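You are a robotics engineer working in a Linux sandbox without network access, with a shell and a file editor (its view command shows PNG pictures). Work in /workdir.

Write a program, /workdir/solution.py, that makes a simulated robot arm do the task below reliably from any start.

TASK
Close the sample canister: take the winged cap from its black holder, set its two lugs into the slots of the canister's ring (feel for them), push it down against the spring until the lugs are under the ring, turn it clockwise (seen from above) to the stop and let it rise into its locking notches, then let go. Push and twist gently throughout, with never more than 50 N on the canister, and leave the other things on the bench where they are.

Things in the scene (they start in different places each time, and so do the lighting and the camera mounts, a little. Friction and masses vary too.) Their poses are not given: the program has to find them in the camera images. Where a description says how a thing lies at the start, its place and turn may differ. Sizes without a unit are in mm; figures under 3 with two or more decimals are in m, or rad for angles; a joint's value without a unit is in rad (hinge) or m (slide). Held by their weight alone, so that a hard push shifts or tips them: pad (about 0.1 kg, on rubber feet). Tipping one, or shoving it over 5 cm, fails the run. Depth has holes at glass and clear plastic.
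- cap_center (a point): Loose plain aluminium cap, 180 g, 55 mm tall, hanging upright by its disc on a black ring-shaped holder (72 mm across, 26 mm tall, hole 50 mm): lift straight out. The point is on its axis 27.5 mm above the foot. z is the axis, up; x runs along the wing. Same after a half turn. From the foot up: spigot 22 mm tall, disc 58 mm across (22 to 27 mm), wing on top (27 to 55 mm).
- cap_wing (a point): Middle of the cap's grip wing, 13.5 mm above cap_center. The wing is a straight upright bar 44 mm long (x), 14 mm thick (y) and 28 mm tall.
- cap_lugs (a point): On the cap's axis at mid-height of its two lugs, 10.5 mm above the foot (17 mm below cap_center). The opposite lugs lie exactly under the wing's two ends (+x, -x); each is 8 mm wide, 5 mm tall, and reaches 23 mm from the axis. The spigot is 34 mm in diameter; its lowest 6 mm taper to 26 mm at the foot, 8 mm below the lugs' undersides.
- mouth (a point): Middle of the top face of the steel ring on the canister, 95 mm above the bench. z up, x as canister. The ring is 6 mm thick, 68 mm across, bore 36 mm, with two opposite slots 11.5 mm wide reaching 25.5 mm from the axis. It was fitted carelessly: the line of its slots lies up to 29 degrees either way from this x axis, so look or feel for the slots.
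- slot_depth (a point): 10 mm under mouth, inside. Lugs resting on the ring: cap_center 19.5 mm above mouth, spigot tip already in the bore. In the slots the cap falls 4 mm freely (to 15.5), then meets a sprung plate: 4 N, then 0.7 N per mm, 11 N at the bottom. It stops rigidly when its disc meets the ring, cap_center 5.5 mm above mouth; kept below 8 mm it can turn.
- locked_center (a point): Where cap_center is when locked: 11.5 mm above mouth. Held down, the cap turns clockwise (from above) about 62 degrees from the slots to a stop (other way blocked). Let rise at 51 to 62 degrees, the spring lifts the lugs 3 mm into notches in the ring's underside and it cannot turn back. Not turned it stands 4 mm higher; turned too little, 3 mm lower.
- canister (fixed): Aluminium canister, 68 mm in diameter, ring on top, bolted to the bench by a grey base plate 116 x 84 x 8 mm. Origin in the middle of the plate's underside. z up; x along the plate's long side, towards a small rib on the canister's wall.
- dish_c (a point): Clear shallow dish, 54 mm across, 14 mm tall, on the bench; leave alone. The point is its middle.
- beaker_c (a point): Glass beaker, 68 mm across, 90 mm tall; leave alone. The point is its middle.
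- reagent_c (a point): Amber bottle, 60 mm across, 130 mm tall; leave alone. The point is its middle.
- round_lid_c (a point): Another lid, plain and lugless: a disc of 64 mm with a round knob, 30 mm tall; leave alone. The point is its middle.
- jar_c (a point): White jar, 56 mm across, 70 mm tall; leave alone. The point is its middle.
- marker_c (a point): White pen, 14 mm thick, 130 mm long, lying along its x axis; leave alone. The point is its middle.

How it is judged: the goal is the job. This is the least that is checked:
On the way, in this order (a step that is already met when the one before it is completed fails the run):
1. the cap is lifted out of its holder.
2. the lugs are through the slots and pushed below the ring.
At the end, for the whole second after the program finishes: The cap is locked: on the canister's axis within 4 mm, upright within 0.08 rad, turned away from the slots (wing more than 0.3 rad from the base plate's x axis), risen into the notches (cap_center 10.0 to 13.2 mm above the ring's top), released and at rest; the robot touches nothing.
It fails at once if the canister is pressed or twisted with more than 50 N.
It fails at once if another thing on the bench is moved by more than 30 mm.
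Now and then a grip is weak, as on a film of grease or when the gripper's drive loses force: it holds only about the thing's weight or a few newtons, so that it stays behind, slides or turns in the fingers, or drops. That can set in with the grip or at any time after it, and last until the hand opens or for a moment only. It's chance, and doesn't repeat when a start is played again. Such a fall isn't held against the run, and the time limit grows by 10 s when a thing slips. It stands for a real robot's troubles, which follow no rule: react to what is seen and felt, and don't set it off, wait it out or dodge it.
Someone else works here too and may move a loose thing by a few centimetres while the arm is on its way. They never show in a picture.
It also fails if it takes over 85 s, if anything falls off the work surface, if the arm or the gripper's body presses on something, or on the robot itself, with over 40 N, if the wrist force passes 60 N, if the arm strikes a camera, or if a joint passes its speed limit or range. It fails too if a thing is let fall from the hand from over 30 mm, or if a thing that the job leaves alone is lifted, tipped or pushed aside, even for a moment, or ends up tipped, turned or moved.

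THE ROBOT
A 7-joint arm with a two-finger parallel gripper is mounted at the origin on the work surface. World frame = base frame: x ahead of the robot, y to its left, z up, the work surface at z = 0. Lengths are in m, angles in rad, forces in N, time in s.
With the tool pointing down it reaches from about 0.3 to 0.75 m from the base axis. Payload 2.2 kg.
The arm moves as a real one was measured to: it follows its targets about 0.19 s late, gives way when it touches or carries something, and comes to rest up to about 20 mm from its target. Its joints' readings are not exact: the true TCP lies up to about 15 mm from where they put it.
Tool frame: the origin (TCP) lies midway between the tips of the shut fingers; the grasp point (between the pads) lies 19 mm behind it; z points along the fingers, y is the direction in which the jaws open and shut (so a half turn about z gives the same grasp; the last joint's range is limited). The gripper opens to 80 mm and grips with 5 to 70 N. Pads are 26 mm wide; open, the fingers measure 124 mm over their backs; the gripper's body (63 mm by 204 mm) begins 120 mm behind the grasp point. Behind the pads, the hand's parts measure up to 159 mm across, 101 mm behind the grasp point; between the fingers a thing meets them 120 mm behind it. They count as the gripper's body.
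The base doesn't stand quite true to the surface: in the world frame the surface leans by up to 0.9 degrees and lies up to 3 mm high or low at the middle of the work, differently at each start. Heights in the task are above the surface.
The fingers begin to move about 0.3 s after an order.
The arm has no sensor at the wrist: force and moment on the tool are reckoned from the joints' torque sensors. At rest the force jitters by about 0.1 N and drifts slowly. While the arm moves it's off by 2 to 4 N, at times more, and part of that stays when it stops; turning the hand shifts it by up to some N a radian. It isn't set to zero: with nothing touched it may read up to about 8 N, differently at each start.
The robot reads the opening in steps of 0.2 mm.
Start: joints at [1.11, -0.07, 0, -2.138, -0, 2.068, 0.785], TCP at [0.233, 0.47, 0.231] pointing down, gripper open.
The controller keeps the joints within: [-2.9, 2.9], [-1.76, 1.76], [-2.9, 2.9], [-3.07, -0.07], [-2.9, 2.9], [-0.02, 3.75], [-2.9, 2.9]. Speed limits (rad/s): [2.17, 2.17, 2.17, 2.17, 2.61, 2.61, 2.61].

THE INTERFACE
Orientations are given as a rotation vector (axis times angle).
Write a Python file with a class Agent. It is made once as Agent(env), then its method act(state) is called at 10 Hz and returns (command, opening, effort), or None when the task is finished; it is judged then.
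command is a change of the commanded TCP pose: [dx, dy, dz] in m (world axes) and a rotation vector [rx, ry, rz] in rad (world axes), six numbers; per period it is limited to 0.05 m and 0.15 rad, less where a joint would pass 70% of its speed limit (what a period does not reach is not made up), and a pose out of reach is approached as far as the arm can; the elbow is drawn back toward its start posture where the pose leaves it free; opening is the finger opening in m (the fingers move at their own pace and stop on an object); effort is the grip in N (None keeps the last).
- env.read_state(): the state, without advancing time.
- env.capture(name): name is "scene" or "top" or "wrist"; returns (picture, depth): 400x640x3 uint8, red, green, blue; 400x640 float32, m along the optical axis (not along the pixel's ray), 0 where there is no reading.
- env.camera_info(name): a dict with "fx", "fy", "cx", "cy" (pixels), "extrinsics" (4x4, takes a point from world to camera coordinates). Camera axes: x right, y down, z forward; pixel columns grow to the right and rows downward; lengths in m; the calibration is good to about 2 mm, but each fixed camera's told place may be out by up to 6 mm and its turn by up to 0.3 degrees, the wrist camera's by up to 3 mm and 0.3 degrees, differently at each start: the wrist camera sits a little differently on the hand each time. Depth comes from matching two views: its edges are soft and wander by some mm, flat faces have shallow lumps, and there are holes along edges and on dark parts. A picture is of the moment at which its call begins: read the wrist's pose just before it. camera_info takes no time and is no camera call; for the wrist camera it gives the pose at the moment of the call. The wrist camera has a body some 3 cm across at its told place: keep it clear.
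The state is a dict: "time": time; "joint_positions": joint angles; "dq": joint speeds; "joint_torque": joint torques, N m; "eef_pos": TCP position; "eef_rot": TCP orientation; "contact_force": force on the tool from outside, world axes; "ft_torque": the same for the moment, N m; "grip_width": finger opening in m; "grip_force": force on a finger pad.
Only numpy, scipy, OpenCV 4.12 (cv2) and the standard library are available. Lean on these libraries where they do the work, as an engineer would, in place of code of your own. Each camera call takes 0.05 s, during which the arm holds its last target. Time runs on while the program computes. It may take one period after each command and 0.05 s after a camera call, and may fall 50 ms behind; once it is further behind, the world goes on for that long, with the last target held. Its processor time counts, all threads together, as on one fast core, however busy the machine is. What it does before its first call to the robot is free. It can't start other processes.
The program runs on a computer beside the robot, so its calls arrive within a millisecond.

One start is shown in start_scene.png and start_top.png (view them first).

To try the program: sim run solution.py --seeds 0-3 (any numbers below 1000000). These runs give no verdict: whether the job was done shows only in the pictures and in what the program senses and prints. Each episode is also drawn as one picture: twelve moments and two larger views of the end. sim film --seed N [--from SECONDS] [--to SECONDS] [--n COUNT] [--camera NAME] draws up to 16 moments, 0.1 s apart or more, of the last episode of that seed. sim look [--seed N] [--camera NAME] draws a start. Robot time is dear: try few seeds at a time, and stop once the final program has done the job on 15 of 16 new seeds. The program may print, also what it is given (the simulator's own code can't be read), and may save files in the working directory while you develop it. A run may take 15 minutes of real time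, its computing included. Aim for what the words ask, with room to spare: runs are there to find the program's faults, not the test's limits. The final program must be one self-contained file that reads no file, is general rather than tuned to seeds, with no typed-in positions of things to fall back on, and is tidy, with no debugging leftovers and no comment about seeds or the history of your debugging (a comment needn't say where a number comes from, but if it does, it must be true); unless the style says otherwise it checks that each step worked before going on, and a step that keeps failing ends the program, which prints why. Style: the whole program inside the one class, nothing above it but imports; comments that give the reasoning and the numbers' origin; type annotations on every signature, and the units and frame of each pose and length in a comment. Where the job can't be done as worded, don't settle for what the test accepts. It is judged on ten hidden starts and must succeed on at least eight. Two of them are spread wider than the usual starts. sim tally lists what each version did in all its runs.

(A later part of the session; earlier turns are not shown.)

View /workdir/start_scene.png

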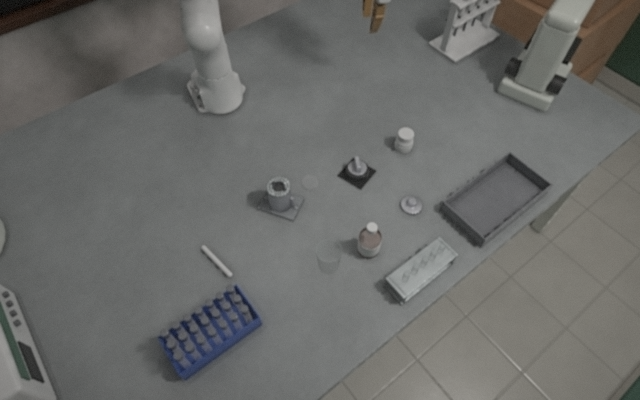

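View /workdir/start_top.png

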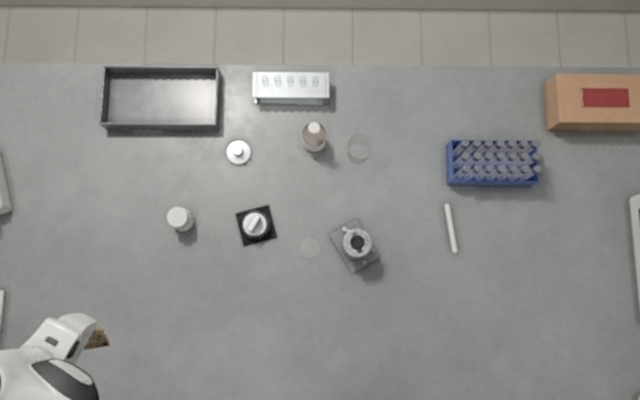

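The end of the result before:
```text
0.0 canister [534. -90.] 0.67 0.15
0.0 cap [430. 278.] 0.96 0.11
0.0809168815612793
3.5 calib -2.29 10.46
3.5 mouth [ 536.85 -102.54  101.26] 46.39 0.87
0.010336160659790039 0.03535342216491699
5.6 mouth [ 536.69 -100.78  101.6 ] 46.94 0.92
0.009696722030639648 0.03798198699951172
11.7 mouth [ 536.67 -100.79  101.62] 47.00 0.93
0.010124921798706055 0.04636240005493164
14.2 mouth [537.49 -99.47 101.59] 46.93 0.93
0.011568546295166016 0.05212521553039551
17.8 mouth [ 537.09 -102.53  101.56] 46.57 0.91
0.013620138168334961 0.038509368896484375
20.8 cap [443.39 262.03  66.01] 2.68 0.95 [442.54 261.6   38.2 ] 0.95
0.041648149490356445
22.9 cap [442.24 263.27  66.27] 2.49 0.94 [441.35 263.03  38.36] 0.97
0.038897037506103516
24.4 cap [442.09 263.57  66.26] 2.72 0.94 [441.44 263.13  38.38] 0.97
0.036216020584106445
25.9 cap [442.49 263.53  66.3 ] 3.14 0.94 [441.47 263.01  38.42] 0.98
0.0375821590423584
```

```bash
cd /workdir; sim run dev/run.py --seeds 1
```

```text
seed 1: ran (35.95 s)
  peaks (forces smoothed over 0.04 s; joint_speed as a share of its limit): {'wrist_N': 13.05, 'joint_speed': 0.38}
  printed:
    0.0 calib -2.18 10.47
    0.1 canister [534. -86.] 0.83 0.09
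    0.1 cap [430. 278.] 0.95 0.11
    2.9 mouth [ 536.58 -101.84  101.12] 47.67 0.91
    4.5 mouth [ 536.76 -102.8   101.21] 46.29 0.92
    4.7 mouth [ 536.7  -102.8   101.23] 48.07 0.91
    7.2 cap [443.04 261.16  65.91] 2.80 0.88 [443.04 259.93  38.12] 0.95
    9.6 settled [-0.99  0.22  1.6 ] [0.08 0.22 0.16]
    9.6 cap [442.31 263.41  66.02] 0.96 0.95 [441.23 263.22  38.09] 0.97
    11.8 settled [-1.04 -0.22 -0.82] [-0.06  0.3  -0.01]
    12.8 grip [-2.04  1.2   4.25] 0.01 49.98
    12.8 held [-2.95 -0.21  4.23] 0.96 h 31.48
    13.9 held [-3.8  -0.29  4.17] 0.94 h 59.22
    14.8 held [-3.74 -0.48  4.17] 0.91 h 140.68
    17.9 settled [ 1.42 -0.98 -0.8 ] [ 0.24 -0.07  0.06]
    17.9 held [-3.75 -0.39  4.15] 0.94 h 141.13
    17.9 remouth [-0.44  0.04  0.05] 0.88
    20.9 settled [-1.39  0.22  1.6 ] [0.05 0.08 0.07]
    20.9 push 30.50 32.15 -0.04 [-0.01  0.3  -0.13] [-0.16  0.15 -0.29]
    21.1 push 29.00 32.54 -0.05 [0.25 0.26 0.02] [-0.15  0.13 -0.29]
    21.1 push 27.50 32.07 -0.05 [ 0.56  0.04 -0.33] [-0.19  0.14 -0.32]
    21.2 push 26.00 31.04 -0.05 [ 0.94  0.35 -0.27] [-0.16  0.13 -0.31]
    21.4 push 24.50 29.79 -0.06 [0.74 0.83 0.32] [-0.12  0.08 -0.27]
    21.4 push 23.00 28.51 -0.05 [0.73 1.11 0.69] [-0.11  0.06 -0.25]
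    21.6 push 21.50 27.32 -0.05 [0.98 1.66 1.11] [-0.09  0.   -0.25]
    21.6 push 20.00 26.33 -0.04 [0.85 1.45 1.19] [-0.09 -0.   -0.23]
    21.8 push 18.50 25.47 -0.04 [0.9  1.51 1.67] [-0.1  -0.05 -0.22]
    21.9 push 17.00 24.96 -0.04 [1.09 1.87 2.09] [-0.07 -0.09 -0.2 ]
    21.9 push 15.50 24.51 -0.03 [0.78 1.52 2.  ] [-0.1  -0.1  -0.19]
    22.1 push 14.00 24.04 -0.03 [1.01 1.51 2.05] [-0.11 -0.15 -0.19]
    22.1 push 12.50 23.57 -0.03 [1.09 1.63 2.41] [-0.1  -0.17 -0.2 ]
    22.2 push 11.00 23.08 -0.03 [1.23 1.43 2.83] [-0.12 -0.21 -0.2 ]
    22.4 push 9.50 22.50 -0.02 [1.25 1.57 3.29] [-0.12 -0.26 -0.21]
    22.4 push 8.00 21.76 -0.02 [1.09 1.54 3.37] [-0.13 -0.29 -0.18]
    22.6 push 6.50 20.63 -0.02 [1.45 1.66 2.58] [-0.12 -0.44 -0.15]
    22.6 push 5.00 18.40 -0.01 [1.1  2.28 2.67] [-0.06 -0.43 -0.12]
    22.8 push 3.50 16.03 0.01 [1.88 2.43 2.21] [-0.1  -0.42 -0.13]
    22.9 push 2.00 14.85 0.01 [0.89 2.42 5.83] [ 0.   -0.04 -0.14]
    22.9 push 0.50 14.87 0.01 [1.07 2.65 6.18] [ 0.02 -0.1  -0.15]
    23.1 push -1.00 14.83 0.00 [0.8  2.77 6.45] [ 0.02 -0.05 -0.13]
    23.1 push -2.50 14.63 0.00 [0.76 2.71 6.83] [ 0.03 -0.05 -0.13]
    23.2 push -4.00 14.19 0.01 [1.1  2.64 7.12] [ 0.04 -0.01 -0.16]
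    23.4 push -5.50 13.65 0.00 [0.89 2.65 7.76] [ 0.07  0.01 -0.15]
    23.4 push -7.00 13.03 0.00 [1.   2.91 8.18] [ 0.08  0.05 -0.14]
    23.6 push -8.50 12.36 0.00 [0.82 3.14 8.66] [ 0.09  0.12 -0.11]
    23.6 push -10.00 11.69 0.00 [0.7  3.2  9.18] [ 0.12  0.17 -0.13]
    23.8 push -11.50 11.05 0.00 [0.65 3.18 9.53] [ 0.11  0.23 -0.13]
    23.9 push -13.00 10.33 -0.00 [ 0.92  2.79 10.21] [ 0.14  0.26 -0.17]
    23.9 push -14.50 9.70 -0.00 [ 0.73  3.25 10.34] [ 0.11  0.35 -0.15]
    24.1 push -16.00 9.02 -0.00 [ 0.23  3.04 10.52] [ 0.13  0.42 -0.16]
    24.1 push -17.50 8.34 -0.01 [-0.11  3.17 11.31] [ 0.17  0.47 -0.13]
    24.2 push -19.00 7.72 -0.00 [-0.29  3.28 12.09] [ 0.2   0.52 -0.11]
    24.4 push -20.50 7.03 -0.01 [-0.65  3.19 12.6 ] [ 0.21  0.57 -0.14]
    24.4 push -22.00 6.37 -0.01 [-0.94  3.51 12.91] [ 0.22  0.63 -0.09]
    24.6 push -23.50 5.71 -0.01 [-0.74  3.6  13.08] [ 0.23  0.69 -0.11]
    24.6 push -25.00 5.18 -0.01 [-1.28  3.82 15.44] [ 0.28  0.96 -0.12]
    24.9 held [-2.96 -0.58  4.22] 0.96 h 100.51
    25.1 turn -2.29 5.16 -0.05 [-1.22  3.83 15.57] [ 0.29  0.96 -0.07] 0.45
    25.2 turn -4.58 5.18 -0.97 [-1.32  3.71 15.77] [ 0.26  0.79 -0.02] 0.49
    25.3 turn -6.88 5.21 -2.73 [-1.1   3.89 15.52] [ 0.19  0.76 -0.03] 0.45
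    25.4 turn -9.17 5.18 -4.80 [-1.85  3.28 14.91] [ 0.12  0.82 -0.02] 0.45
    25.5 turn -11.46 5.23 -7.01 [-1.66  3.33 14.45] [ 0.07  0.82 -0.  ] 0.43
    25.6 turn -13.75 5.23 -9.25 [-1.48  3.09 14.54] [ 0.01  0.8  -0.  ] 0.43
    25.7 turn -16.04 5.22 -11.51 [-0.44  3.88 14.27] [ 0.11  0.73 -0.  ] 0.47
    25.8 turn -18.33 5.25 -13.77 [-1.01  3.56 14.55] [0.13 0.67 0.01] 0.43
    25.9 turn -20.63 5.24 -16.05 [-1.92  4.19 14.14] [0.15 0.73 0.07] 0.50
    26.0 turn -22.92 5.22 -18.34 [-0.76  3.09 14.54] [ 0.17  0.59 -0.05] 0.39
    26.1 turn -25.21 5.26 -20.63 [-1.09  2.33 13.55] [ 0.14  0.64 -0.13] 0.32
    26.2 turn -27.50 5.23 -22.91 [-2.06  3.52 13.42] [ 0.21  0.61 -0.01] 0.44
    26.3 turn -29.79 5.23 -25.19 [-1.38  2.69 13.58] [ 0.22  0.56 -0.08] 0.36
    26.4 turn -32.09 5.26 -27.47 [-1.73  2.98 13.25] [ 0.22  0.59 -0.09] 0.37
    26.5 turn -34.38 5.27 -29.78 [-1.83  2.76 12.83] [ 0.22  0.55 -0.11] 0.32
    26.6 turn -36.67 5.26 -32.07 [-1.7   2.84 13.54] [ 0.24  0.46 -0.1 ] 0.34
    26.7 turn -38.96 5.26 -34.35 [-1.91  2.84 14.32] [ 0.25  0.35 -0.11] 0.33
    26.8 turn -41.25 5.24 -36.63 [-1.94  2.13 14.69] [ 0.23  0.3  -0.17] 0.24
    26.9 turn -43.54 5.27 -38.92 [-1.91  2.83 14.32] [ 0.28  0.3  -0.16] 0.30
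    27.0 turn -45.84 5.27 -41.21 [-2.41  3.17 13.26] [ 0.3   0.42 -0.15] 0.33
    27.1 turn -48.13 5.26 -43.50 [-2.13  2.74 14.13] [ 0.3   0.38 -0.17] 0.28
    27.2 turn -50.42 5.25 -45.79 [-2.48  2.53 13.8 ] [ 0.36  0.48 -0.21] 0.25
    27.3 turn -51.11 5.24 -48.03 [-2.79  3.01 13.01] [ 0.38  0.5  -0.17] 0.22
    27.4 turn -51.80 5.27 -49.60 [-3.13  3.81 13.33] [ 0.42  0.55 -0.12] 0.30
    27.5 turn -52.48 5.25 -50.65 [-3.63  3.29 13.26] [ 0.41  0.61 -0.19] 0.25
    27.6 turn -53.17 5.23 -51.48 [-3.83  3.42 13.83] [ 0.37  0.59 -0.18] 0.26
    27.7 turn -53.86 5.23 -52.21 [-3.53  3.48 14.15] [ 0.38  0.57 -0.17] 0.29
    27.8 turn -54.55 5.22 -52.92 [-3.71  3.93 14.58] [ 0.39  0.53 -0.15] 0.28
    27.9 turn -55.23 5.21 -53.61 [-3.48  4.29 14.12] [ 0.46  0.57 -0.11] 0.35
    28.0 turn -55.92 5.24 -54.30 [-3.51  4.48 14.45] [ 0.47  0.56 -0.12] 0.36
    28.1 turn -56.61 5.22 -54.98 [-3.08  4.45 14.46] [ 0.49  0.54 -0.12] 0.35
    28.2 turn -57.30 5.22 -55.67 [-2.88  4.66 14.07] [ 0.52  0.57 -0.09] 0.40
    28.3 turn -57.98 5.25 -56.35 [-2.7   4.54 14.07] [ 0.55  0.58 -0.09] 0.34
    28.4 turn -58.67 5.22 -57.04 [-2.44  3.98 14.27] [ 0.53  0.57 -0.14] 0.32
    28.5 turn -59.36 5.22 -57.72 [-2.86  3.86 14.58] [ 0.54  0.56 -0.17] 0.28
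    28.6 turn -60.05 5.22 -58.40 [-2.84  3.94 14.33] [ 0.58  0.6  -0.15] 0.31
    28.7 turn -60.73 5.20 -59.08 [-3.06  4.5  13.74] [ 0.69  0.62 -0.12] 0.35
    28.8 turn -61.42 5.21 -59.65 [-2.95  4.88 14.04] [ 0.85  0.58 -0.04] 0.44
    28.9 turn -62.11 5.19 -60.21 [-2.92  5.66 13.62] [0.92 0.58 0.04] 0.50
    29.0 turn -62.80 5.21 -60.83 [-2.67  6.05 13.77] [0.95 0.54 0.06] 0.53
    29.1 turn -63.48 5.21 -61.48 [-2.42  6.64 13.56] [1.04 0.56 0.12] 0.57
    29.2 turn -64.17 5.23 -62.14 [-2.31  6.77 13.52] [1.09 0.55 0.11] 0.58
    29.3 turn -64.86 5.22 -62.79 [-3.27  6.87 13.79] [1.02 0.57 0.15] 0.62
    29.4 turn -65.55 5.20 -63.31 [-3.51  6.71 13.74] [1.01 0.56 0.25] 0.72
    29.5 turn -66.23 5.19 -63.77 [-3.33  6.77 14.31] [0.98 0.51 0.38] 0.83
    29.6 turn -66.92 5.18 -64.22 [-3.21  6.68 14.45] [0.99 0.54 0.47] 0.92
    29.7 turn -67.61 5.19 -64.68 [-3.32  6.51 14.38] [0.96 0.53 0.55] 1.00
    29.8 turn -68.30 5.20 -65.13 [-3.75  6.19 14.13] [0.96 0.58 0.59] 1.08
    29.9 turn -68.98 5.19 -65.60 [-3.7   6.27 14.09] [0.97 0.63 0.67] 1.15
    30.0 turn -69.67 5.18 -66.08 [-3.9   6.27 14.29] [0.98 0.59 0.73] 1.20
    30.1 rise -23.50 5.20 -66.48 [-4.75  6.04 14.71] [1.01 0.65 0.72]
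    30.2 rise -22.00 5.21 -65.44 [-4.2   5.32 13.6 ] [0.58 0.65 0.53]
    30.3 rise -20.50 5.29 -64.54 [-4.38  5.96 13.12] [0.75 0.71 0.35]
    30.4 rise -19.00 5.30 -64.33 [-4.48  6.26 12.84] [0.76 0.78 0.35]
    30.5 rise -17.50 5.30 -64.27 [-4.55  6.36 12.51] [0.76 0.84 0.35]
    30.6 rise -16.00 5.32 -64.25 [-4.69  6.34 12.01] [0.74 0.89 0.34]
    30.7 rise -14.50 5.34 -64.24 [-4.94  6.33 11.65] [0.74 0.95 0.35]
    30.8 rise -13.00 5.38 -64.22 [-5.11  6.28 11.33] [0.73 1.   0.33]
    30.9 rise -11.50 5.39 -64.21 [-5.21  6.22 10.9 ] [0.72 1.07 0.36]
    31.0 rise -10.00 5.45 -64.20 [-4.75  6.14  9.76] [0.71 0.93 0.34]
    31.1 rise -8.50 5.46 -64.20 [-4.3   6.    8.56] [0.7  0.8  0.36]
    31.2 rise -7.00 5.52 -64.19 [-4.05  6.    7.48] [0.65 0.67 0.37]
    31.3 rise -5.50 5.54 -64.18 [-3.63  5.68  6.26] [0.64 0.55 0.35]
    31.4 rise -4.00 5.58 -64.18 [-3.26  5.59  5.09] [0.62 0.43 0.35]
    31.5 rise -2.50 5.61 -64.17 [-2.97  5.4   4.05] [0.59 0.3  0.35]
    31.6 rise -1.00 5.67 -64.17 [-2.67  5.37  2.87] [0.55 0.17 0.33]
    31.7 rise 0.50 5.70 -64.16 [-2.34  5.32  1.74] [0.54 0.03 0.34]
    31.8 rise 2.00 5.73 -64.16 [-1.99  5.28  0.49] [ 0.53 -0.06  0.36]
    31.9 rise 3.50 5.78 -64.16 [-1.99  5.31 -0.07] [ 0.55 -0.13  0.34]
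    32.0 rise 5.00 5.87 -64.15 [-1.6   5.39 -1.05] [ 0.54 -0.22  0.36]
    32.1 rise 6.50 5.92 -64.15 [-1.16  5.15 -2.42] [ 0.48 -0.36  0.35]
    32.2 rise 8.00 6.00 -64.15 [-1.06  5.   -3.48] [ 0.45 -0.47  0.35]
    32.3 rise 9.50 6.07 -64.15 [-0.82  4.86 -4.25] [ 0.43 -0.55  0.34]
    32.4 rise 11.00 6.17 -64.14 [-1.06  4.97 -4.17] [ 0.41 -0.52  0.33]
    32.5 rise 12.50 6.64 -64.15 [-1.45  5.2  -4.39] [ 0.46 -0.48  0.31]
    32.9 held [-3.11 -0.48  4.23] 0.95 h 102.46
    33.8 held [-5.33 -5.27  5.88] 0.91 h 106.54
    /workdir/data/r_19339341.pkl
seed 1 drawn, picture: /workdir/pics/film_4_1.png
1 run
```

View /workdir/pics/film_4_1.png

```bash
cd /workdir; cat > dev/show.py <<'E'
import cv2,numpy as np,pickle,sys
log,pics=pickle.load(open(sys.argv[1],'rb'))
print([(i,round(p[1]['time'],1)) for i,p in enumerate(pics)])
rows=[]
for i in map(int,sys.argv[2:]):
    n,st,c,im,dp=pics[i]
    v,u=np.mgrid[:400,:640]
    P=np.stack([(u-c['cx'])/c['fx']*dp,(v-c['cy'])/c['fy']*dp,dp],-1)
    T=np.linalg.inv(c['extrinsics']);W=P@T[:3,:3].T+T[:3,3]
    h=cv2.applyColorMap(np.clip((W[...,2]+.01)/.17*255,0,255).astype('u1'),cv2.COLORMAP_TURBO);h[dp==0]=0
    rows.append(np.hstack([im[...,::-1],h]))
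cv2.imwrite('data/d.png',np.vstack(rows))
E
python3 dev/show.py data/r_19339341.pkl 7 10 11; python3 -c "
import pickle,numpy as np
np.set_printoptions(precision=2,suppress=True,linewidth=200)
log,_=pickle.load(open('data/r_19339341.pkl','rb'))
for l in log:
    if 8<l['time']<21: print(round(l['time'],1),(l['eef_pos']-l['ref'][:3,3])*1e3,l['cmd'][0][:3]*1e3,l['contact_force'],round(l['grip_width']*1e3,1),round(l['grip_force'],1))
"
```

View /workdir/data/d.png

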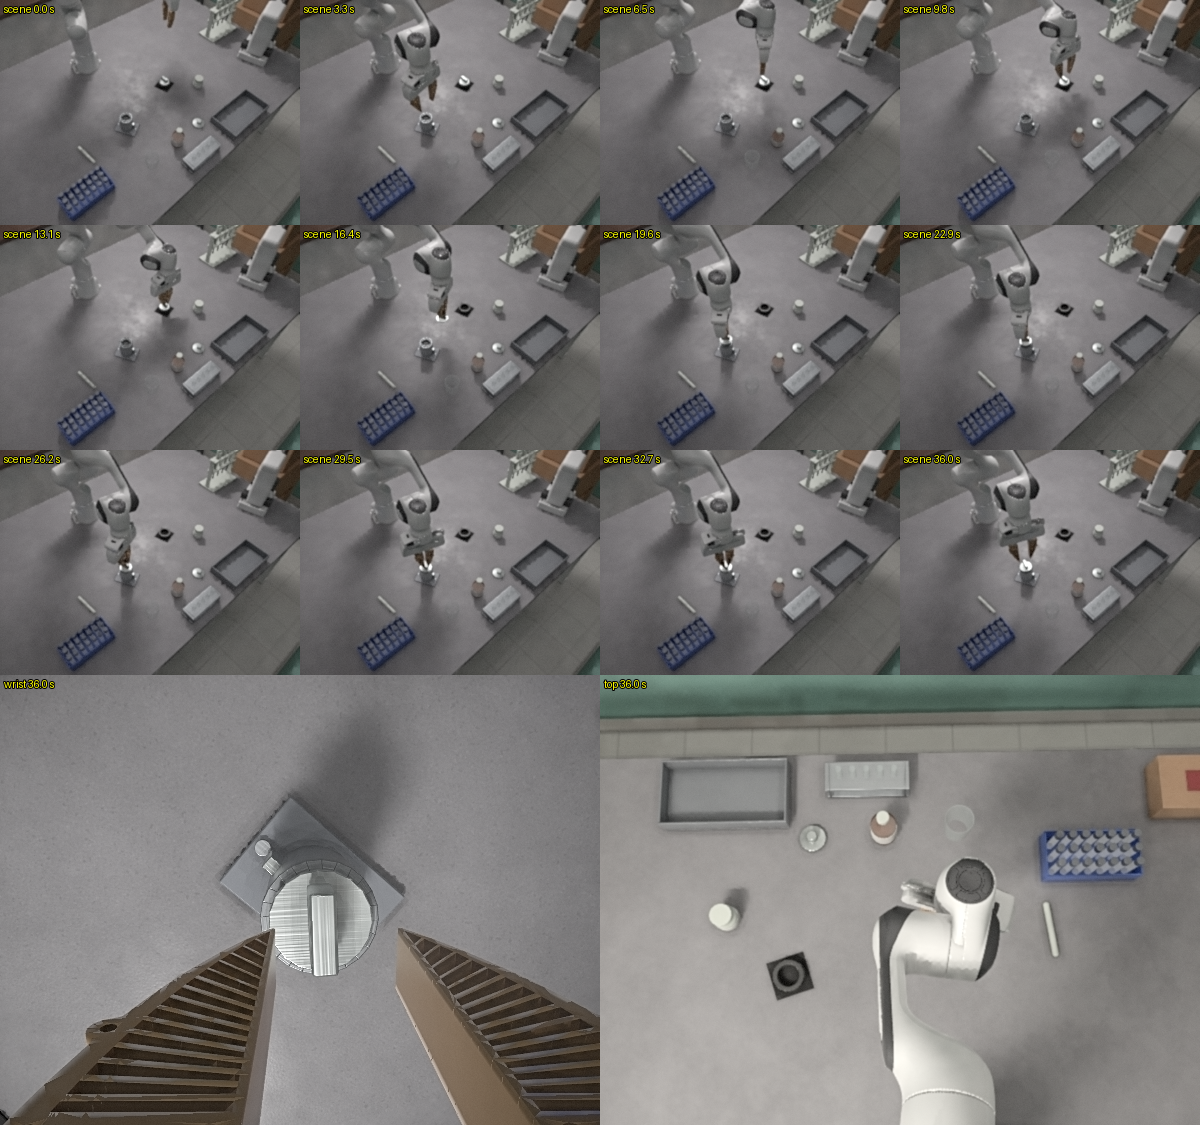

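```text
[(0, 0.0), (1, 0.1), (2, 2.9), (3, 4.5), (4, 4.7), (5, 7.2), (6, 9.6), (7, 12.8), (8, 13.9), (9, 14.8), (10, 17.9), (11, 24.9), (12, 32.9), (13, 33.8), (14, 34.6)]
8.1 [ 0.14  7.36 23.82] [ 1.03 -1.46 -5.91] [-2.31 -2.43  0.98] 60.0 0.0
8.2 [ 0.83  6.19 18.97] [ 0.68 -0.97 -3.91] [-2.25 -1.53  0.39] 60.0 0.0
8.3 [ 1.67  4.78 12.87] [-0.84 -0.95 -1.91] [-3.53 -2.83  0.49] 60.0 0.0
8.4 [2.49 3.47 6.97] [0. 0. 0.] [-3.56 -2.19  0.09] 60.0 0.0
8.5 [2.84 2.55 2.93] [0. 0. 0.] [-3.73 -2.14  0.23] 60.0 0.0
8.6 [2.71 2.03 0.93] [-0.81 -0.61 -0.28] [-4.1  -1.81  0.2 ] 60.0 0.0
8.7 [2.75 1.91 0.68] [-0.82 -0.57 -0.21] [-4.33 -1.97  0.56] 60.0 0.0
8.8 [3.16 2.15 0.59] [-0.95 -0.64 -0.18] [-4.27 -1.5   0.56] 60.0 0.0
8.9 [ 3.45  2.22 -0.16] [-1.03 -0.66  0.05] [-4.63 -1.8   1.13] 60.0 0.0
9.0 [ 3.24  1.98 -1.55] [-0.97 -0.59  0.47] [-4.54 -1.53  0.27] 60.0 0.0
9.1 [ 2.82  1.56 -3.  ] [-0.85 -0.47  0.9 ] [-3.98 -2.26  0.18] 60.0 0.0
9.2 [ 2.32  1.11 -4.24] [-0.7  -0.33  1.27] [-3.74 -2.35  0.79] 60.0 0.0
9.3 [ 1.83  0.59 -4.87] [-0.55 -0.18  1.46] [-3.86 -1.68  0.4 ] 60.0 0.0
9.4 [ 1.36  0.15 -4.47] [-0.41 -0.04  1.34] [-4.03 -1.7   0.07] 60.0 0.0
9.5 [ 1.12 -0.14 -3.21] [-0.33  0.04  0.96] [-3.47 -2.26 -0.07] 60.0 0.0
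9.6 [ 1.02 -0.28 -0.71] [-0.32  0.12 -0.41] [-3.55 -1.61  0.02] 60.0 0.0
9.8 [ 0.97 -0.39  4.  ] [-0.33  0.21 -2.65] [-3.66 -1.5   0.67] 60.0 0.0
9.8 [ 0.83 -0.73  8.33] [-0.3   0.33 -4.09] [-4.18 -1.83  0.49] 60.0 0.0
9.9 [ 0.33 -1.42 12.54] [-0.14  0.52 -5.16] [-4.2  -1.97  0.23] 60.0 0.0
10.1 [-0.88 -2.59 16.61] [ 0.23  0.86 -6.17] [-3.53 -1.97  0.57] 53.9 0.0
10.2 [-2.06 -3.83 20.44] [-0.16  0.37 -5.58] [-3.17 -2.2   1.2 ] 44.2 0.0
10.2 [-2.85 -4.56 23.15] [-0.16  0.37 -5.58] [-3.19 -2.54  0.52] 40.4 0.0
10.3 [-3.29 -4.8  23.86] [-0.16  0.35 -5.26] [-3.21 -2.89  0.95] 40.1 0.0
10.4 [-3.6  -4.7  22.79] [-0.14  0.31 -4.64] [-2.78 -2.14  1.44] 40.0 0.0
10.6 [-3.81 -4.53 20.36] [ 1.15  1.33 -5.2 ] [-3.01 -1.42  0.32] 40.0 0.0
10.7 [-3.93 -4.24 17.03] [ 1.2   1.22 -3.95] [-2.71 -1.71 -0.18] 40.0 0.0
10.8 [-3.86 -3.77 12.7 ] [ 1.19  1.05 -2.39] [-2.56 -2.55 -0.12] 40.0 0.0
10.8 [-3.83 -3.32  7.79] [0. 0. 0.] [-2.08 -1.69  0.21] 40.0 0.0
10.9 [-3.93 -3.05  3.57] [0. 0. 0.] [-2.29 -1.88 -0.53] 40.0 0.0
11.1 [-4.2 -3.1  0.7] [ 1.26  0.93 -0.21] [-1.86 -1.4  -0.54] 40.0 0.0
11.2 [-4.3  -3.2  -0.34] [1.29 0.96 0.1 ] [-1.93 -1.59 -0.93] 40.0 0.0
11.2 [-4.1  -3.18 -0.28] [1.23 0.96 0.09] [-2.21 -1.87 -0.84] 40.0 0.0
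11.3 [-3.38 -2.76  0.21] [ 1.01  0.83 -0.06] [-2.1  -1.93 -1.1 ] 40.0 0.0
11.4 [-2.24 -2.05  0.86] [ 0.67  0.62 -0.26] [-2.18 -2.4  -0.83] 40.0 0.0
11.6 [-0.91 -1.24  1.27] [ 0.27  0.37 -0.38] [-2.08 -2.37 -0.7 ] 40.0 0.0
11.7 [ 0.26 -0.42  1.25] [-0.08  0.13 -0.38] [-2.25 -2.68 -1.04] 40.0 0.0
11.8 [1.04 0.22 0.82] [0. 0. 0.] [-2.44 -2.5  -1.49] 40.0 0.0
11.8 [1.5  0.7  0.22] [0. 0. 0.] [-2.83 -3.26 -1.12] 40.0 0.0
11.9 [ 1.73  0.99 -0.35] [0. 0. 0.] [-2.61 -3.32 -1.31] 40.0 0.0
12.1 [ 1.83  1.09 -0.68] [0. 0. 0.] [-2.59 -3.5  -1.15] 40.0 0.0
12.2 [ 1.91  1.13 -0.76] [0. 0. 0.] [-2.56 -3.5  -1.13] 33.8 0.0
12.2 [ 1.92  1.16 -0.73] [0. 0. 0.] [-2.57 -3.44 -1.05] 24.3 0.0
12.3 [ 2.    1.19 -0.69] [0. 0. 0.] [-2.57 -5.3  -0.45] 14.4 1.2
12.4 [ 2.04  1.22 -0.7 ] [0. 0. 0.] [-3.14 -3.81 -0.38] 11.8 50.0
12.6 [ 2.03  1.2  -0.71] [0. 0. 0.] [-3.13 -3.79 -0.22] 11.8 50.0
12.7 [ 2.03  1.22 -0.71] [0. 0. 0.] [-3.23 -3.76 -0.04] 11.8 50.0
12.8 [ 2.03  1.21 -1.92] [-0.62 -0.36  1.42] [-3.35 -3.84  0.01] 11.8 50.0
12.9 [ 2.05  1.19 -5.14] [-0.63 -0.35  3.43] [-3.29 -3.82  0.12] 11.8 50.0
13.0 [ 2.14  1.21 -9.76] [-0.66 -0.36  4.86] [-3.41 -4.06 -0.04] 11.8 50.0
13.1 [  2.21   1.22 -15.26] [-0.68 -0.36  6.08] [-3.52 -4.01 -1.14] 11.8 50.0
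13.2 [  2.52   1.43 -20.87] [-0.06  0.02  5.81] [-3.42 -3.68 -2.71] 11.8 50.0
13.3 [  3.79   2.34 -25.35] [-0.05  0.02  5.52] [-3.02 -2.9  -2.9 ] 11.8 50.0
13.4 [  5.3    3.36 -27.58] [-0.05  0.01  4.66] [-3.03 -3.63 -2.89] 11.8 50.0
13.5 [  5.63   3.6  -26.93] [-1.53 -1.08  4.72] [-3.04 -2.14 -2.35] 11.8 50.0
13.6 [  5.77   3.77 -22.94] [-1.51 -1.14  2.7 ] [-2.82 -2.6  -3.13] 11.8 50.0
13.7 [  6.1    3.81 -17.15] [0. 0. 0.] [-2.71 -1.84 -3.5 ] 11.8 50.0
13.8 [  5.79   3.33 -11.78] [0. 0. 0.] [-2.15 -1.78 -4.14] 11.8 50.0
13.9 [  5.57   2.93 -12.19] [-1.54 -0.87  5.65] [-3.25 -0.93 -4.19] 11.8 50.0
14.1 [  5.74   2.88 -21.14] [-1.61 -0.84 12.21] [-2.99 -0.99 -4.24] 11.8 50.0
14.2 [  4.95   2.26 -35.56] [-0.14  0.05 14.65] [-2.77 -0.96 -4.62] 11.8 50.0
14.2 [  3.25   1.01 -48.15] [-0.16  0.05 15.96] [-2.79 -1.32 -4.4 ] 11.8 50.0
14.3 [  2.49   0.19 -53.49] [-0.14  0.05 14.65] [-4.09 -2.07 -4.22] 11.8 50.0
14.4 [  2.91   0.17 -49.53] [-0.11  0.03 10.71] [-4.69 -1.41 -4.89] 11.8 50.0
14.6 [  3.48   0.42 -36.33] [-0.04  0.01  4.15] [-3.62 -1.24 -3.69] 11.8 50.0
14.7 [  3.58   0.58 -19.89] [0. 0. 0.] [-3.34 -1.07 -2.14] 11.8 50.0
14.8 [ 3.31  0.54 -7.71] [0. 0. 0.] [-2.85 -1.97 -1.91] 11.8 50.0
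14.8 [ 2.26  2.36 -1.72] [-0.3  -2.11  0.5 ] [-3.37 -1.29 -2.07] 11.8 50.0
15.0 [ 0.33  7.98 -0.62] [ 0.84 -5.83  0.16] [-3.49 -1.31 -2.76] 11.8 50.0
15.1 [-2.33 16.45 -0.66] [ 2.51 -9.16 -0.07] [-3.88 -1.63 -2.58] 11.8 50.0
15.2 [-5.44 26.5  -0.84] [  3.35 -12.2   -0.09] [-3.87 -1.08 -2.73] 11.8 50.0
15.3 [-7.75 36.66 -0.99] [  4.08 -14.89  -0.11] [-4.49 -0.4  -3.43] 11.8 50.0
15.4 [-8.9  46.1  -1.06] [  4.72 -17.22  -0.13] [-3.84 -0.67 -2.78] 11.8 50.0
15.5 [-9.17 53.96 -1.46] [  5.26 -19.19  -0.15] [-2.62 -1.78 -2.74] 11.8 50.0
15.6 [-9.26 59.67 -2.08] [  5.7  -20.8   -0.16] [-4.16 -1.99 -3.34] 11.8 50.0
15.7 [-9.48 63.58 -2.39] [  6.05 -22.05  -0.17] [-4.52 -1.65 -2.64] 11.8 50.0
15.8 [-9.99 66.33 -2.36] [  6.29 -22.95  -0.17] [-3.81 -1.23 -3.23] 11.8 50.0
15.9 [-10.66  68.22  -2.  ] [  6.44 -23.48  -0.18] [-4.43 -1.01 -4.41] 11.8 50.0
16.0 [-11.31  69.42  -1.5 ] [  6.49 -23.66  -0.18] [-3.67 -2.75 -1.82] 11.8 50.0
16.1 [-11.9   69.72  -1.15] [  6.44 -23.48  -0.18] [-2.64 -3.12 -1.48] 11.8 50.0
16.2 [-13.16  68.91  -1.06] [  6.29 -22.95  -0.17] [-3.17 -1.99 -1.91] 11.8 50.0
16.3 [-15.33  67.14  -0.94] [  6.05 -22.05  -0.17] [-2.27 -0.9  -2.66] 11.8 50.0
16.4 [-18.19  64.44  -0.71] [  5.7  -20.8   -0.16] [-2.8  -3.   -2.91] 11.8 50.0
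16.5 [-20.22  61.1    0.55] [  5.26 -19.19  -0.15] [-2.37 -1.88 -3.14] 11.8 50.0
16.6 [-20.56  56.84   2.23] [  4.72 -17.22  -0.13] [-2.25 -1.38 -1.68] 11.8 50.0
16.7 [-19.86  51.32   3.34] [  4.08 -14.89  -0.11] [-2.75 -2.76 -1.76] 11.8 50.0
16.8 [-18.48  44.59   3.63] [  3.35 -12.2   -0.09] [-2.1  -3.02 -1.88] 11.8 50.0
16.9 [-16.51  36.65   3.33] [ 2.51 -9.16 -0.07] [-1.1  -2.14 -3.01] 11.8 50.0
17.0 [-14.06  27.57   2.78] [ 1.58 -5.76 -0.04] [-2.14 -2.55 -2.48] 11.8 50.0
17.1 [-11.22  17.42   2.15] [ 0.55 -2.   -0.02] [-1.34 -1.87 -2.56] 11.8 50.0
17.2 [-8.6   8.05  1.6 ] [ 0. -0.  0.] [-1.32 -0.51 -2.34] 11.8 50.0
17.3 [-6.84  1.87  1.18] [0. 0. 0.] [-1.2  -2.15 -2.  ] 11.8 50.0
17.4 [-5.84 -0.59  0.84] [ 1.5   0.18 -0.25] [-0.72 -1.92 -2.74] 11.8 50.0
17.5 [-5.26 -0.18  0.71] [ 1.5   0.06 -0.21] [-0.7  -1.8  -2.83] 11.8 50.0
17.6 [-4.68  0.9   0.79] [ 1.4  -0.27 -0.24] [-0.73 -1.54 -2.42] 11.8 50.0
17.7 [-3.73  1.62  0.93] [ 1.12 -0.49 -0.28] [-1.23 -1.36 -3.17] 11.8 50.0
17.8 [-2.53  1.64  1.02] [ 0.76 -0.49 -0.31] [-1.43 -0.77 -2.22] 11.8 50.0
17.9 [-1.42  0.99  1.52] [ 0.42 -0.31 -0.96] [-1.   -0.79 -2.12] 11.8 50.0
18.1 [-0.   -0.31  2.83] [-0.    0.08 -1.94] [-1.6  -0.87 -2.4 ] 11.8 50.0
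18.1 [ 0.46 -0.8   4.82] [-0.14  0.23 -2.45] [-1.32 -1.35 -1.87] 11.8 50.0
18.2 [ 0.42 -0.79  6.61] [-0.13  0.23 -2.6 ] [-0.99 -1.84 -1.52] 11.8 50.0
18.4 [-0.02 -0.47  7.69] [ 0.    0.14 -2.49] [-1.1  -2.11 -1.2 ] 11.8 50.0
18.4 [-0.56 -0.02  7.71] [ 0.17  0.01 -2.02] [-1.79 -2.38 -1.32] 11.8 50.0
18.6 [-1.24  0.34  6.31] [ 0.37 -0.09 -1.08] [-1.43 -2.4  -1.49] 11.8 50.0
18.6 [-1.92  0.6   4.26] [0. 0. 0.] [-0.81 -2.48 -1.64] 11.8 50.0
18.8 [-2.48  0.78  2.63] [0. 0. 0.] [-0.38 -3.   -2.06] 11.8 50.0
18.9 [-2.77  0.87  1.78] [ 0.83 -0.26 -0.53] [-0.25 -3.03 -2.01] 11.8 50.0
18.9 [-2.83  0.93  1.56] [ 0.85 -0.28 -0.47] [-0.31 -3.32 -1.88] 11.8 50.0
19.1 [-2.68  0.98  1.58] [ 0.8  -0.29 -0.47] [-0.42 -3.37 -2.12] 11.8 50.0
19.1 [-1.47  0.78  1.83] [ 0.44 -0.23 -0.55] [-0.98 -3.53 -2.01] 11.8 50.0
19.2 [0.38 0.49 2.13] [-0.11 -0.15 -0.64] [-0.76 -3.4  -1.75] 11.8 50.0
19.4 [2.13 0.2  2.14] [-0.64 -0.06 -0.64] [-0.04 -3.1  -2.31] 11.8 50.0
19.4 [3.19 0.03 1.66] [-0.96 -0.01 -0.5 ] [-0.13 -3.68 -2.46] 11.8 50.0
19.6 [3.34 0.08 0.72] [-1.   -0.02 -0.21] [-0.09 -3.71 -2.38] 11.8 50.0
19.6 [ 2.96  0.28 -0.42] [-0.89 -0.08  0.13] [-0.41 -3.51 -2.1 ] 11.8 50.0
19.8 [ 2.32  0.48 -1.47] [-0.7  -0.14  0.44] [-0.8  -3.95 -2.46] 11.8 50.0
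19.9 [ 1.66  0.67 -2.27] [-0.5  -0.2   0.68] [-0.61 -4.22 -2.57] 11.8 50.0
19.9 [ 1.24  0.88 -2.68] [-0.37 -0.26  0.8 ] [-0.54 -4.18 -2.51] 11.8 50.0
20.1 [ 1.18  0.97 -2.74] [-0.35 -0.29  0.82] [-0.56 -4.28 -2.58] 11.8 50.0
20.1 [ 1.19  1.07 -2.78] [-0.36 -0.32  0.83] [-0.61 -4.2  -2.64] 11.8 50.0
20.2 [ 1.22  1.18 -2.79] [-0.36 -0.35  0.84] [-0.74 -4.29 -2.68] 11.8 50.0
20.4 [ 1.17  0.99 -2.81] [-0.35 -0.3   0.84] [-0.73 -4.08 -2.94] 11.8 50.0
20.4 [ 1.1   0.7  -2.83] [-0.33 -0.21  0.85] [-0.45 -4.01 -3.07] 11.8 50.0
20.6 [ 1.08  0.33 -2.74] [-0.33 -0.1   0.82] [-0.32 -4.14 -2.81] 11.8 50.0
20.6 [ 1.18  0.06 -2.34] [-0.35 -0.02  0.7 ] [-0.33 -4.54 -2.65] 11.8 50.0
20.8 [ 1.39 -0.22 -1.6 ] [-0.42  0.07  0.48] [-0.93 -4.66 -2.34] 11.8 50.0
20.9 [ 1.71 -0.32  0.84] [-0.51  0.08 -1.3 ] [-1.   -4.77 -2.79] 11.8 50.0
20.9 [ 1.99 -0.43  3.17] [-0.6   0.12 -1.55] [-1.01 -4.47 -2.92] 11.8 50.0
```

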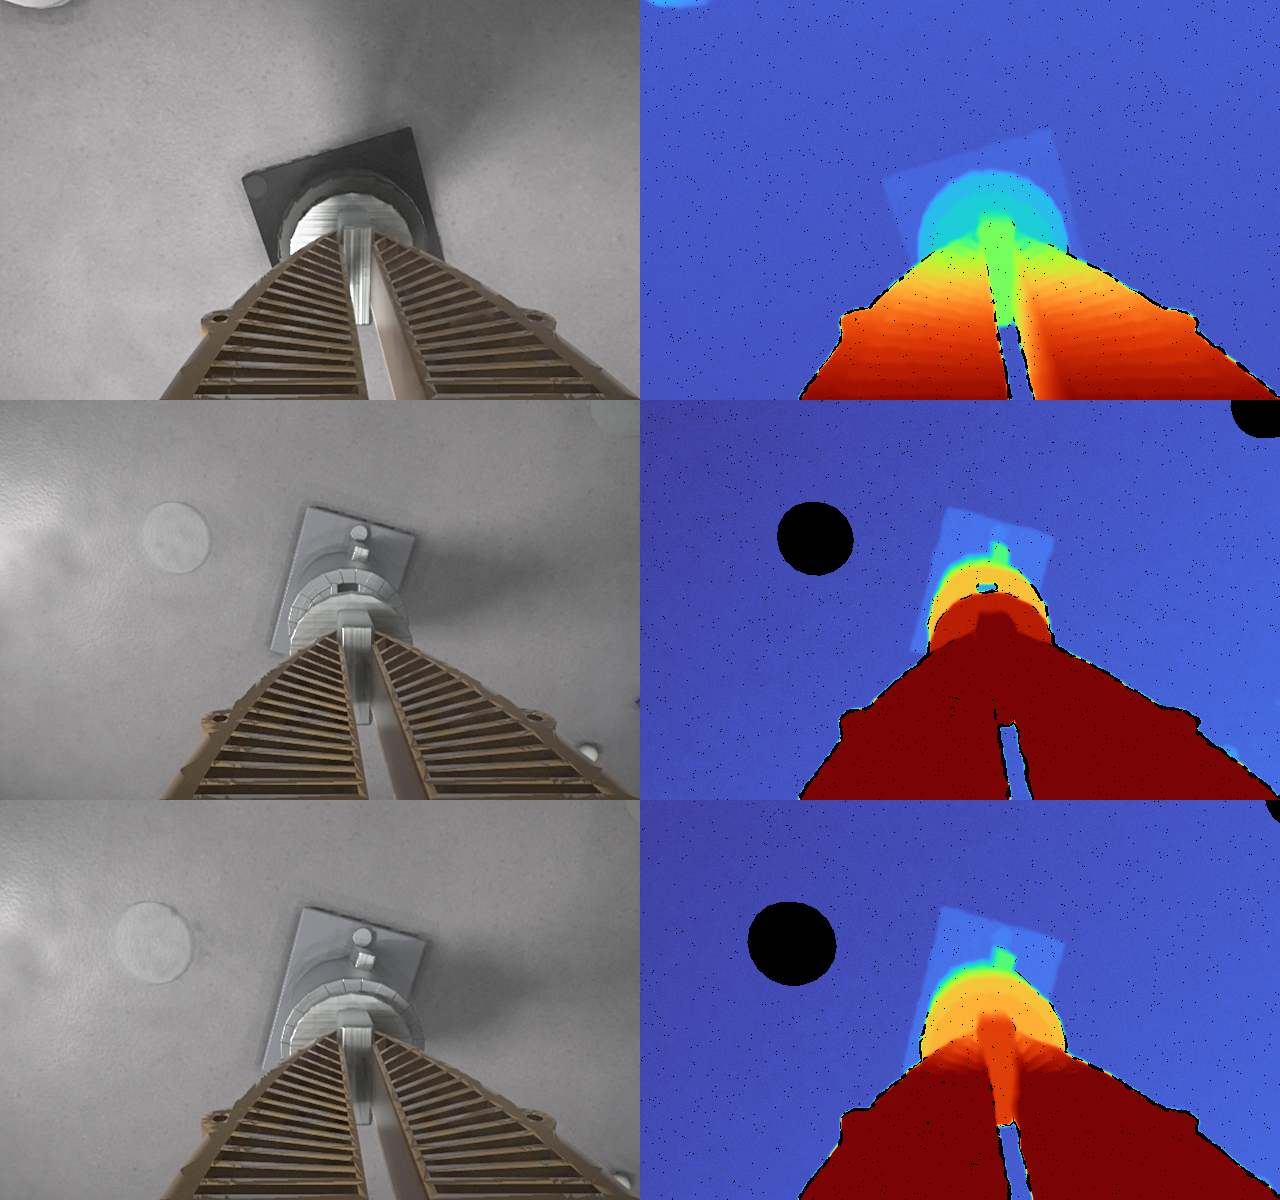

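```bash
cd /workdir; python3 -c "
import pickle,numpy as np
from scipy.spatial.transform import Rotation as R
np.set_printoptions(precision=2,suppress=True,linewidth=200)
log,_=pickle.load(open('data/r_19339341.pkl','rb'))
cp=log[0]['eef_pos'].copy();cR=R.from_rotvec(log[0]['eef_rot'])
for i,l in enumerate(log[:-1]):
    r=R.from_rotvec(l['eef_rot']);ref=R.from_matrix(l['ref'][:3,:3])
    if 19<l['time'] and i%4==0: print(round(l['time'],1),'err',(l['eef_pos']-l['ref'][:3,3])*1e3,np.degrees((r*ref.inv()).as_rotvec()),'cmd-meas',(cp-l['eef_pos'])*1e3,np.degrees((cR*r.inv()).as_rotvec()),l['contact_force'],l['ft_torque'],round(l['grip_width']*1e3,1))
    cp+=l['cmd'][0][:3];cR=R.from_rotvec(l['cmd'][0][3:])*cR
"
cat > dev/tune.py <<'E'
import numpy as np
def sim(kp,ki,x0,b0,m,D,Fc,K=750):
    x=x0;v=0;I=b0;out=[];cmds=[x0+b0]*2
    for k in range(30):
        e=-x; I+=ki*np.clip(e,-.005,.005); cmds.append(I+kp*np.clip(e,-.005,.005)); out.append(x)
        for j in range(100):
            c=cmds[-2]+(cmds[-1]-cmds[-2])*min(1,j/100)
            f=K*(c-x)-D*v-Fc*np.tanh(v/.002)
            v+=f/m*.001; x+=v*.001
    return np.array(out)
for kp in (0,.5,1,1.5):
  for ki in (.15,.25,.4):
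    r=np.array([sim(kp,ki,x0,b,m,D,3) for x0,b in ((.004,0),(.002,.004),(.005,.001)) for m,D in ((8,110),(14,110),(6,80))])
    print(kp,ki,np.round(np.abs(r).max(0)[[3,5,7,10,13,16,20,25]]*1e3,1))
E
python3 dev/tune.py
```

```text
19.4 err [2.13 0.2  2.14] [0.3  0.28 0.31] cmd-meas [ 5.63 -0.32  0.38] [-0.03 -1.72 -0.36] [-0.04 -3.1  -2.31] [-0.13  0.06 -0.22] 11.8
19.8 err [ 2.32  0.48 -1.47] [ 0.32 -0.13  0.32] cmd-meas [ 1.95 -0.77  2.76] [-0.4  -1.32 -0.73] [-0.8  -3.95 -2.46] [-0.13  0.08 -0.27] 11.8
20.1 err [ 1.19  1.07 -2.78] [ 0.43 -0.03  0.25] cmd-meas [ 1.16 -2.26  6.82] [-0.95 -1.34 -1.04] [-0.61 -4.2  -2.64] [-0.17  0.1  -0.29] 11.8
20.6 err [ 1.08  0.33 -2.74] [ 0.11  0.02 -0.06] cmd-meas [-0.14 -2.71 10.14] [-1.06 -1.37 -0.85] [-0.32 -4.14 -2.81] [-0.14  0.11 -0.3 ] 11.8
20.9 err [ 1.99 -0.43  3.17] [-0.1  -0.26 -0.04] cmd-meas [-2.66 -1.86  7.92] [-0.85 -1.03 -0.79] [-1.01 -4.47 -2.92] [-0.16  0.15 -0.29] 11.8
21.4 err [-1.05  0.23  6.78] [ 0.02  0.06 -0.06] cmd-meas [-1.44 -2.05  3.  ] [-0.88 -1.07 -0.72] [-0.26 -3.94 -2.47] [-0.12  0.08 -0.27] 11.8
21.8 err [-4.56  0.92  8.44] [ 0.09  0.29 -0.05] cmd-meas [ 2.06 -2.74  1.34] [-0.96 -1.3  -0.73] [-0.1  -3.26 -1.12] [-0.1  -0.05 -0.22] 11.8
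22.1 err [-3.66  0.82 12.56] [ 0.03 -0.14 -0.02] cmd-meas [ 1.16 -2.65 -2.78] [-0.9  -0.87 -0.76] [ 0.09 -3.15 -0.38] [-0.1  -0.17 -0.2 ] 11.8
22.6 err [-2.32  0.57 15.65] [-0.02 -0.52 -0.01] cmd-meas [-0.18 -2.39 -5.86] [-0.84 -0.5  -0.77] [ 0.45 -3.12 -0.22] [-0.12 -0.44 -0.15] 11.8
22.9 err [-2.09  0.69 15.88] [-0.02 -0.49  0.02] cmd-meas [-0.41 -2.51 -6.1 ] [-0.85 -0.53 -0.8 ] [ 0.07 -2.12  3.38] [ 0.02 -0.1  -0.15] 11.8
23.4 err [-2.16  0.83 20.67] [-0.02 -0.61  0.01] cmd-meas [ -0.33  -2.66 -10.89] [-0.84 -0.4  -0.8 ] [-0.12 -2.13  4.97] [ 0.07  0.01 -0.15] 11.8
23.8 err [-2.15  1.   24.06] [-0.03 -0.71  0.01] cmd-meas [ -0.35  -2.83 -14.28] [-0.83 -0.3  -0.8 ] [-0.35 -1.59  6.74] [ 0.11  0.23 -0.13] 11.8
24.1 err [-2.2   1.15 27.36] [-0.04 -0.78  0.01] cmd-meas [ -0.29  -2.97 -17.58] [-0.82 -0.23 -0.79] [-1.11 -1.61  8.52] [ 0.17  0.47 -0.13] 11.8
24.6 err [-2.18  1.29 30.73] [-0.06 -0.85  0.  ] cmd-meas [ -0.31  -3.11 -20.95] [-0.8  -0.16 -0.79] [-1.74 -1.17 10.29] [ 0.23  0.69 -0.11] 11.8
24.9 err [-2.24  1.4  30.18] [-0.08 -0.82  2.29] cmd-meas [ -0.35  -3.13 -21.9 ] [-0.8  -0.14 -0.79] [-2.3  -0.96 12.75] [ 0.3   0.93 -0.11] 11.8
25.4 err [-2.31  1.22 30.2 ] [-0.28 -0.77  6.67] cmd-meas [ -0.26  -2.94 -21.92] [-0.72 -0.08 -5.16] [-2.85 -1.5  12.12] [ 0.12  0.82 -0.02] 11.8
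25.8 err [-2.23  1.19 30.27] [-0.44 -0.81  6.87] cmd-meas [ -0.32  -2.9  -21.99] [-0.69  0.13 -5.37] [-2.01 -1.21 11.75] [0.13 0.67 0.01] 11.8
26.2 err [-2.11  1.52 30.26] [-0.49 -0.85  6.89] cmd-meas [ -0.41  -3.22 -21.98] [-0.73  0.36 -5.4 ] [-3.06 -1.25 10.63] [ 0.21  0.61 -0.01] 11.8
26.6 err [-1.94  1.97 30.29] [-0.55 -0.88  6.91] cmd-meas [ -0.56  -3.68 -22.01] [-0.74  0.59 -5.42] [-2.7  -1.93 10.75] [ 0.24  0.46 -0.1 ] 11.8
27.0 err [-1.88  2.46 30.29] [-0.63 -0.87  6.93] cmd-meas [ -0.6   -4.16 -22.01] [-0.7   0.79 -5.45] [-3.41 -1.6  10.47] [ 0.3   0.42 -0.15] 11.8
27.4 err [-1.78  2.63 30.3 ] [-0.64 -0.97  2.89] cmd-meas [ -0.71  -4.44 -22.01] [-0.68  1.01 -3.02] [-4.13 -0.96 10.53] [ 0.42  0.55 -0.12] 11.8
27.8 err [-1.78  2.74 30.24] [-0.64 -0.97  2.33] cmd-meas [ -0.7   -4.55 -21.96] [-0.68  1.08 -2.46] [-4.71 -0.84 11.79] [ 0.39  0.53 -0.15] 11.8
28.2 err [-1.73  2.81 30.25] [-0.66 -0.97  2.33] cmd-meas [ -0.75  -4.62 -21.96] [-0.65  1.14 -2.46] [-3.88 -0.11 11.28] [ 0.52  0.57 -0.09] 11.8
28.6 err [-1.61  2.96 30.24] [-0.67 -0.97  2.35] cmd-meas [ -0.86  -4.77 -21.96] [-0.63  1.2  -2.47] [-3.85 -0.83 11.54] [ 0.58  0.6  -0.15] 11.8
29.0 err [-1.33  3.4  30.23] [-0.67 -0.97  2.67] cmd-meas [ -1.14  -5.21 -21.95] [-0.61  1.26 -2.8 ] [-3.68  1.28 10.98] [0.95 0.54 0.06] 11.8
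29.4 err [-0.97  4.08 30.2 ] [-0.68 -0.97  2.94] cmd-meas [ -1.5   -5.89 -21.92] [-0.6   1.32 -3.08] [-4.51  1.94 10.94] [1.01 0.56 0.25] 11.8
29.8 err [-0.85  4.28 30.2 ] [-0.75 -0.93  3.87] cmd-meas [ -1.63  -6.09 -21.92] [-0.51  1.33 -4.  ] [-4.75  1.42 11.33] [0.96 0.58 0.59] 12.0
30.2 err [-0.9   4.01 25.72] [-1.02 -1.04 -1.64] cmd-meas [ -1.6   -5.89 -18.94] [-0.24  1.37  0.82] [-5.21  0.55 10.81] [0.58 0.65 0.53] 12.0
30.6 err [-0.73  3.96 19.84] [-1.19 -1.   -0.46] cmd-meas [ -1.76  -5.84 -13.05] [-0.08  1.32 -0.36] [-5.69  1.56  9.21] [0.74 0.89 0.34] 11.8
31.0 err [-0.62  3.85 13.96] [-1.22 -0.99 -0.41] cmd-meas [-1.87 -5.74 -7.18] [-0.05  1.31 -0.41] [-5.75  1.37  6.97] [0.71 0.93 0.34] 11.8
31.4 err [-0.66  3.76  8.09] [-1.21 -0.96 -0.38] cmd-meas [-1.83 -5.65 -1.31] [-0.06  1.28 -0.44] [-4.26  0.82  2.3 ] [0.62 0.43 0.35] 11.8
31.8 err [-0.68  3.65  2.25] [-1.2  -0.93 -0.37] cmd-meas [-1.81 -5.53  4.54] [-0.07  1.25 -0.45] [-2.99  0.51 -2.31] [ 0.53 -0.06  0.36] 11.8
32.2 err [-0.76  3.62 -3.49] [-1.18 -0.85 -0.36] cmd-meas [-1.73 -5.5  10.28] [-0.09  1.17 -0.46] [-2.07  0.23 -6.27] [ 0.45 -0.47  0.35] 11.8
32.6 err [-0.74  3.55 -5.32] [-1.15 -0.64 -0.36] cmd-meas [-1.76 -5.4  13.61] [-0.12  0.96 -0.46] [-2.86 -0.08 -6.63] [ 0.42 -0.46  0.29] 11.8
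33.0 err [-0.7   3.52 -5.02] [-1.14 -0.61 -0.36] cmd-meas [-1.8  -5.37 13.3 ] [-0.13  0.93 -0.45] [-2.44 -0.13 -7.61] [ 0.41 -0.56  0.28] 11.8
33.5 err [ 0.57  0.55 -0.03] [-1.16 -0.5  -0.64] cmd-meas [-3.06 -2.4   8.32] [-0.11  0.83 -0.17] [-4.93 -0.99 -1.65] [ 0.16  0.29 -0.32] 27.6
33.9 err [  0.58  -0.68 -14.84] [-1.15 -0.45 -0.74] cmd-meas [-3.23 -1.25 11.8 ] [0.22 0.92 0.16] [-5.46 -0.77 -1.78] [ 0.2   0.28 -0.31] 49.9
34.3 err [  1.17  -2.   -32.2 ] [-1.12  0.17 -0.86] cmd-meas [-3.82  0.2  35.83] [0.19 0.29 0.28] [-4.6  -2.37 -0.81] [ 0.08  0.16 -0.39] 49.9
0 0.15 [3.9 2.6 2.3 2.1 1.9 1.5 1.2 1.4]
0 0.25 [3.5 2.2 2.1 1.7 1.4 1.6 1.5 1.1]
0 0.4 [2.7 2.  2.4 2.5 2.2 1.5 1.2 1.3]
0.5 0.15 [2.5 2.1 2.  1.8 1.5 1.2 0.8 0.8]
0.5 0.25 [2.1 2.  1.8 1.4 0.9 0.9 0.9 0.6]
0.5 0.4 [2.  1.9 2.  1.8 1.3 0.8 0.8 0.8]
1 0.15 [2.  1.9 1.8 1.5 1.2 0.9 0.6 0.4]
1 0.25 [2.  1.8 1.6 1.1 0.8 0.6 0.4 0.4]
1 0.4 [2.1 2.5 2.2 1.3 0.7 0.4 0.6 0.6]
1.5 0.15 [1.9 1.7 1.5 1.2 1.  0.7 0.5 0.3]
1.5 0.25 [2.5 2.1 1.4 0.9 0.5 0.2 0.2 0.3]
1.5 0.4 [3.4 3.  1.6 0.7 0.2 0.3 0.4 0.4]
```

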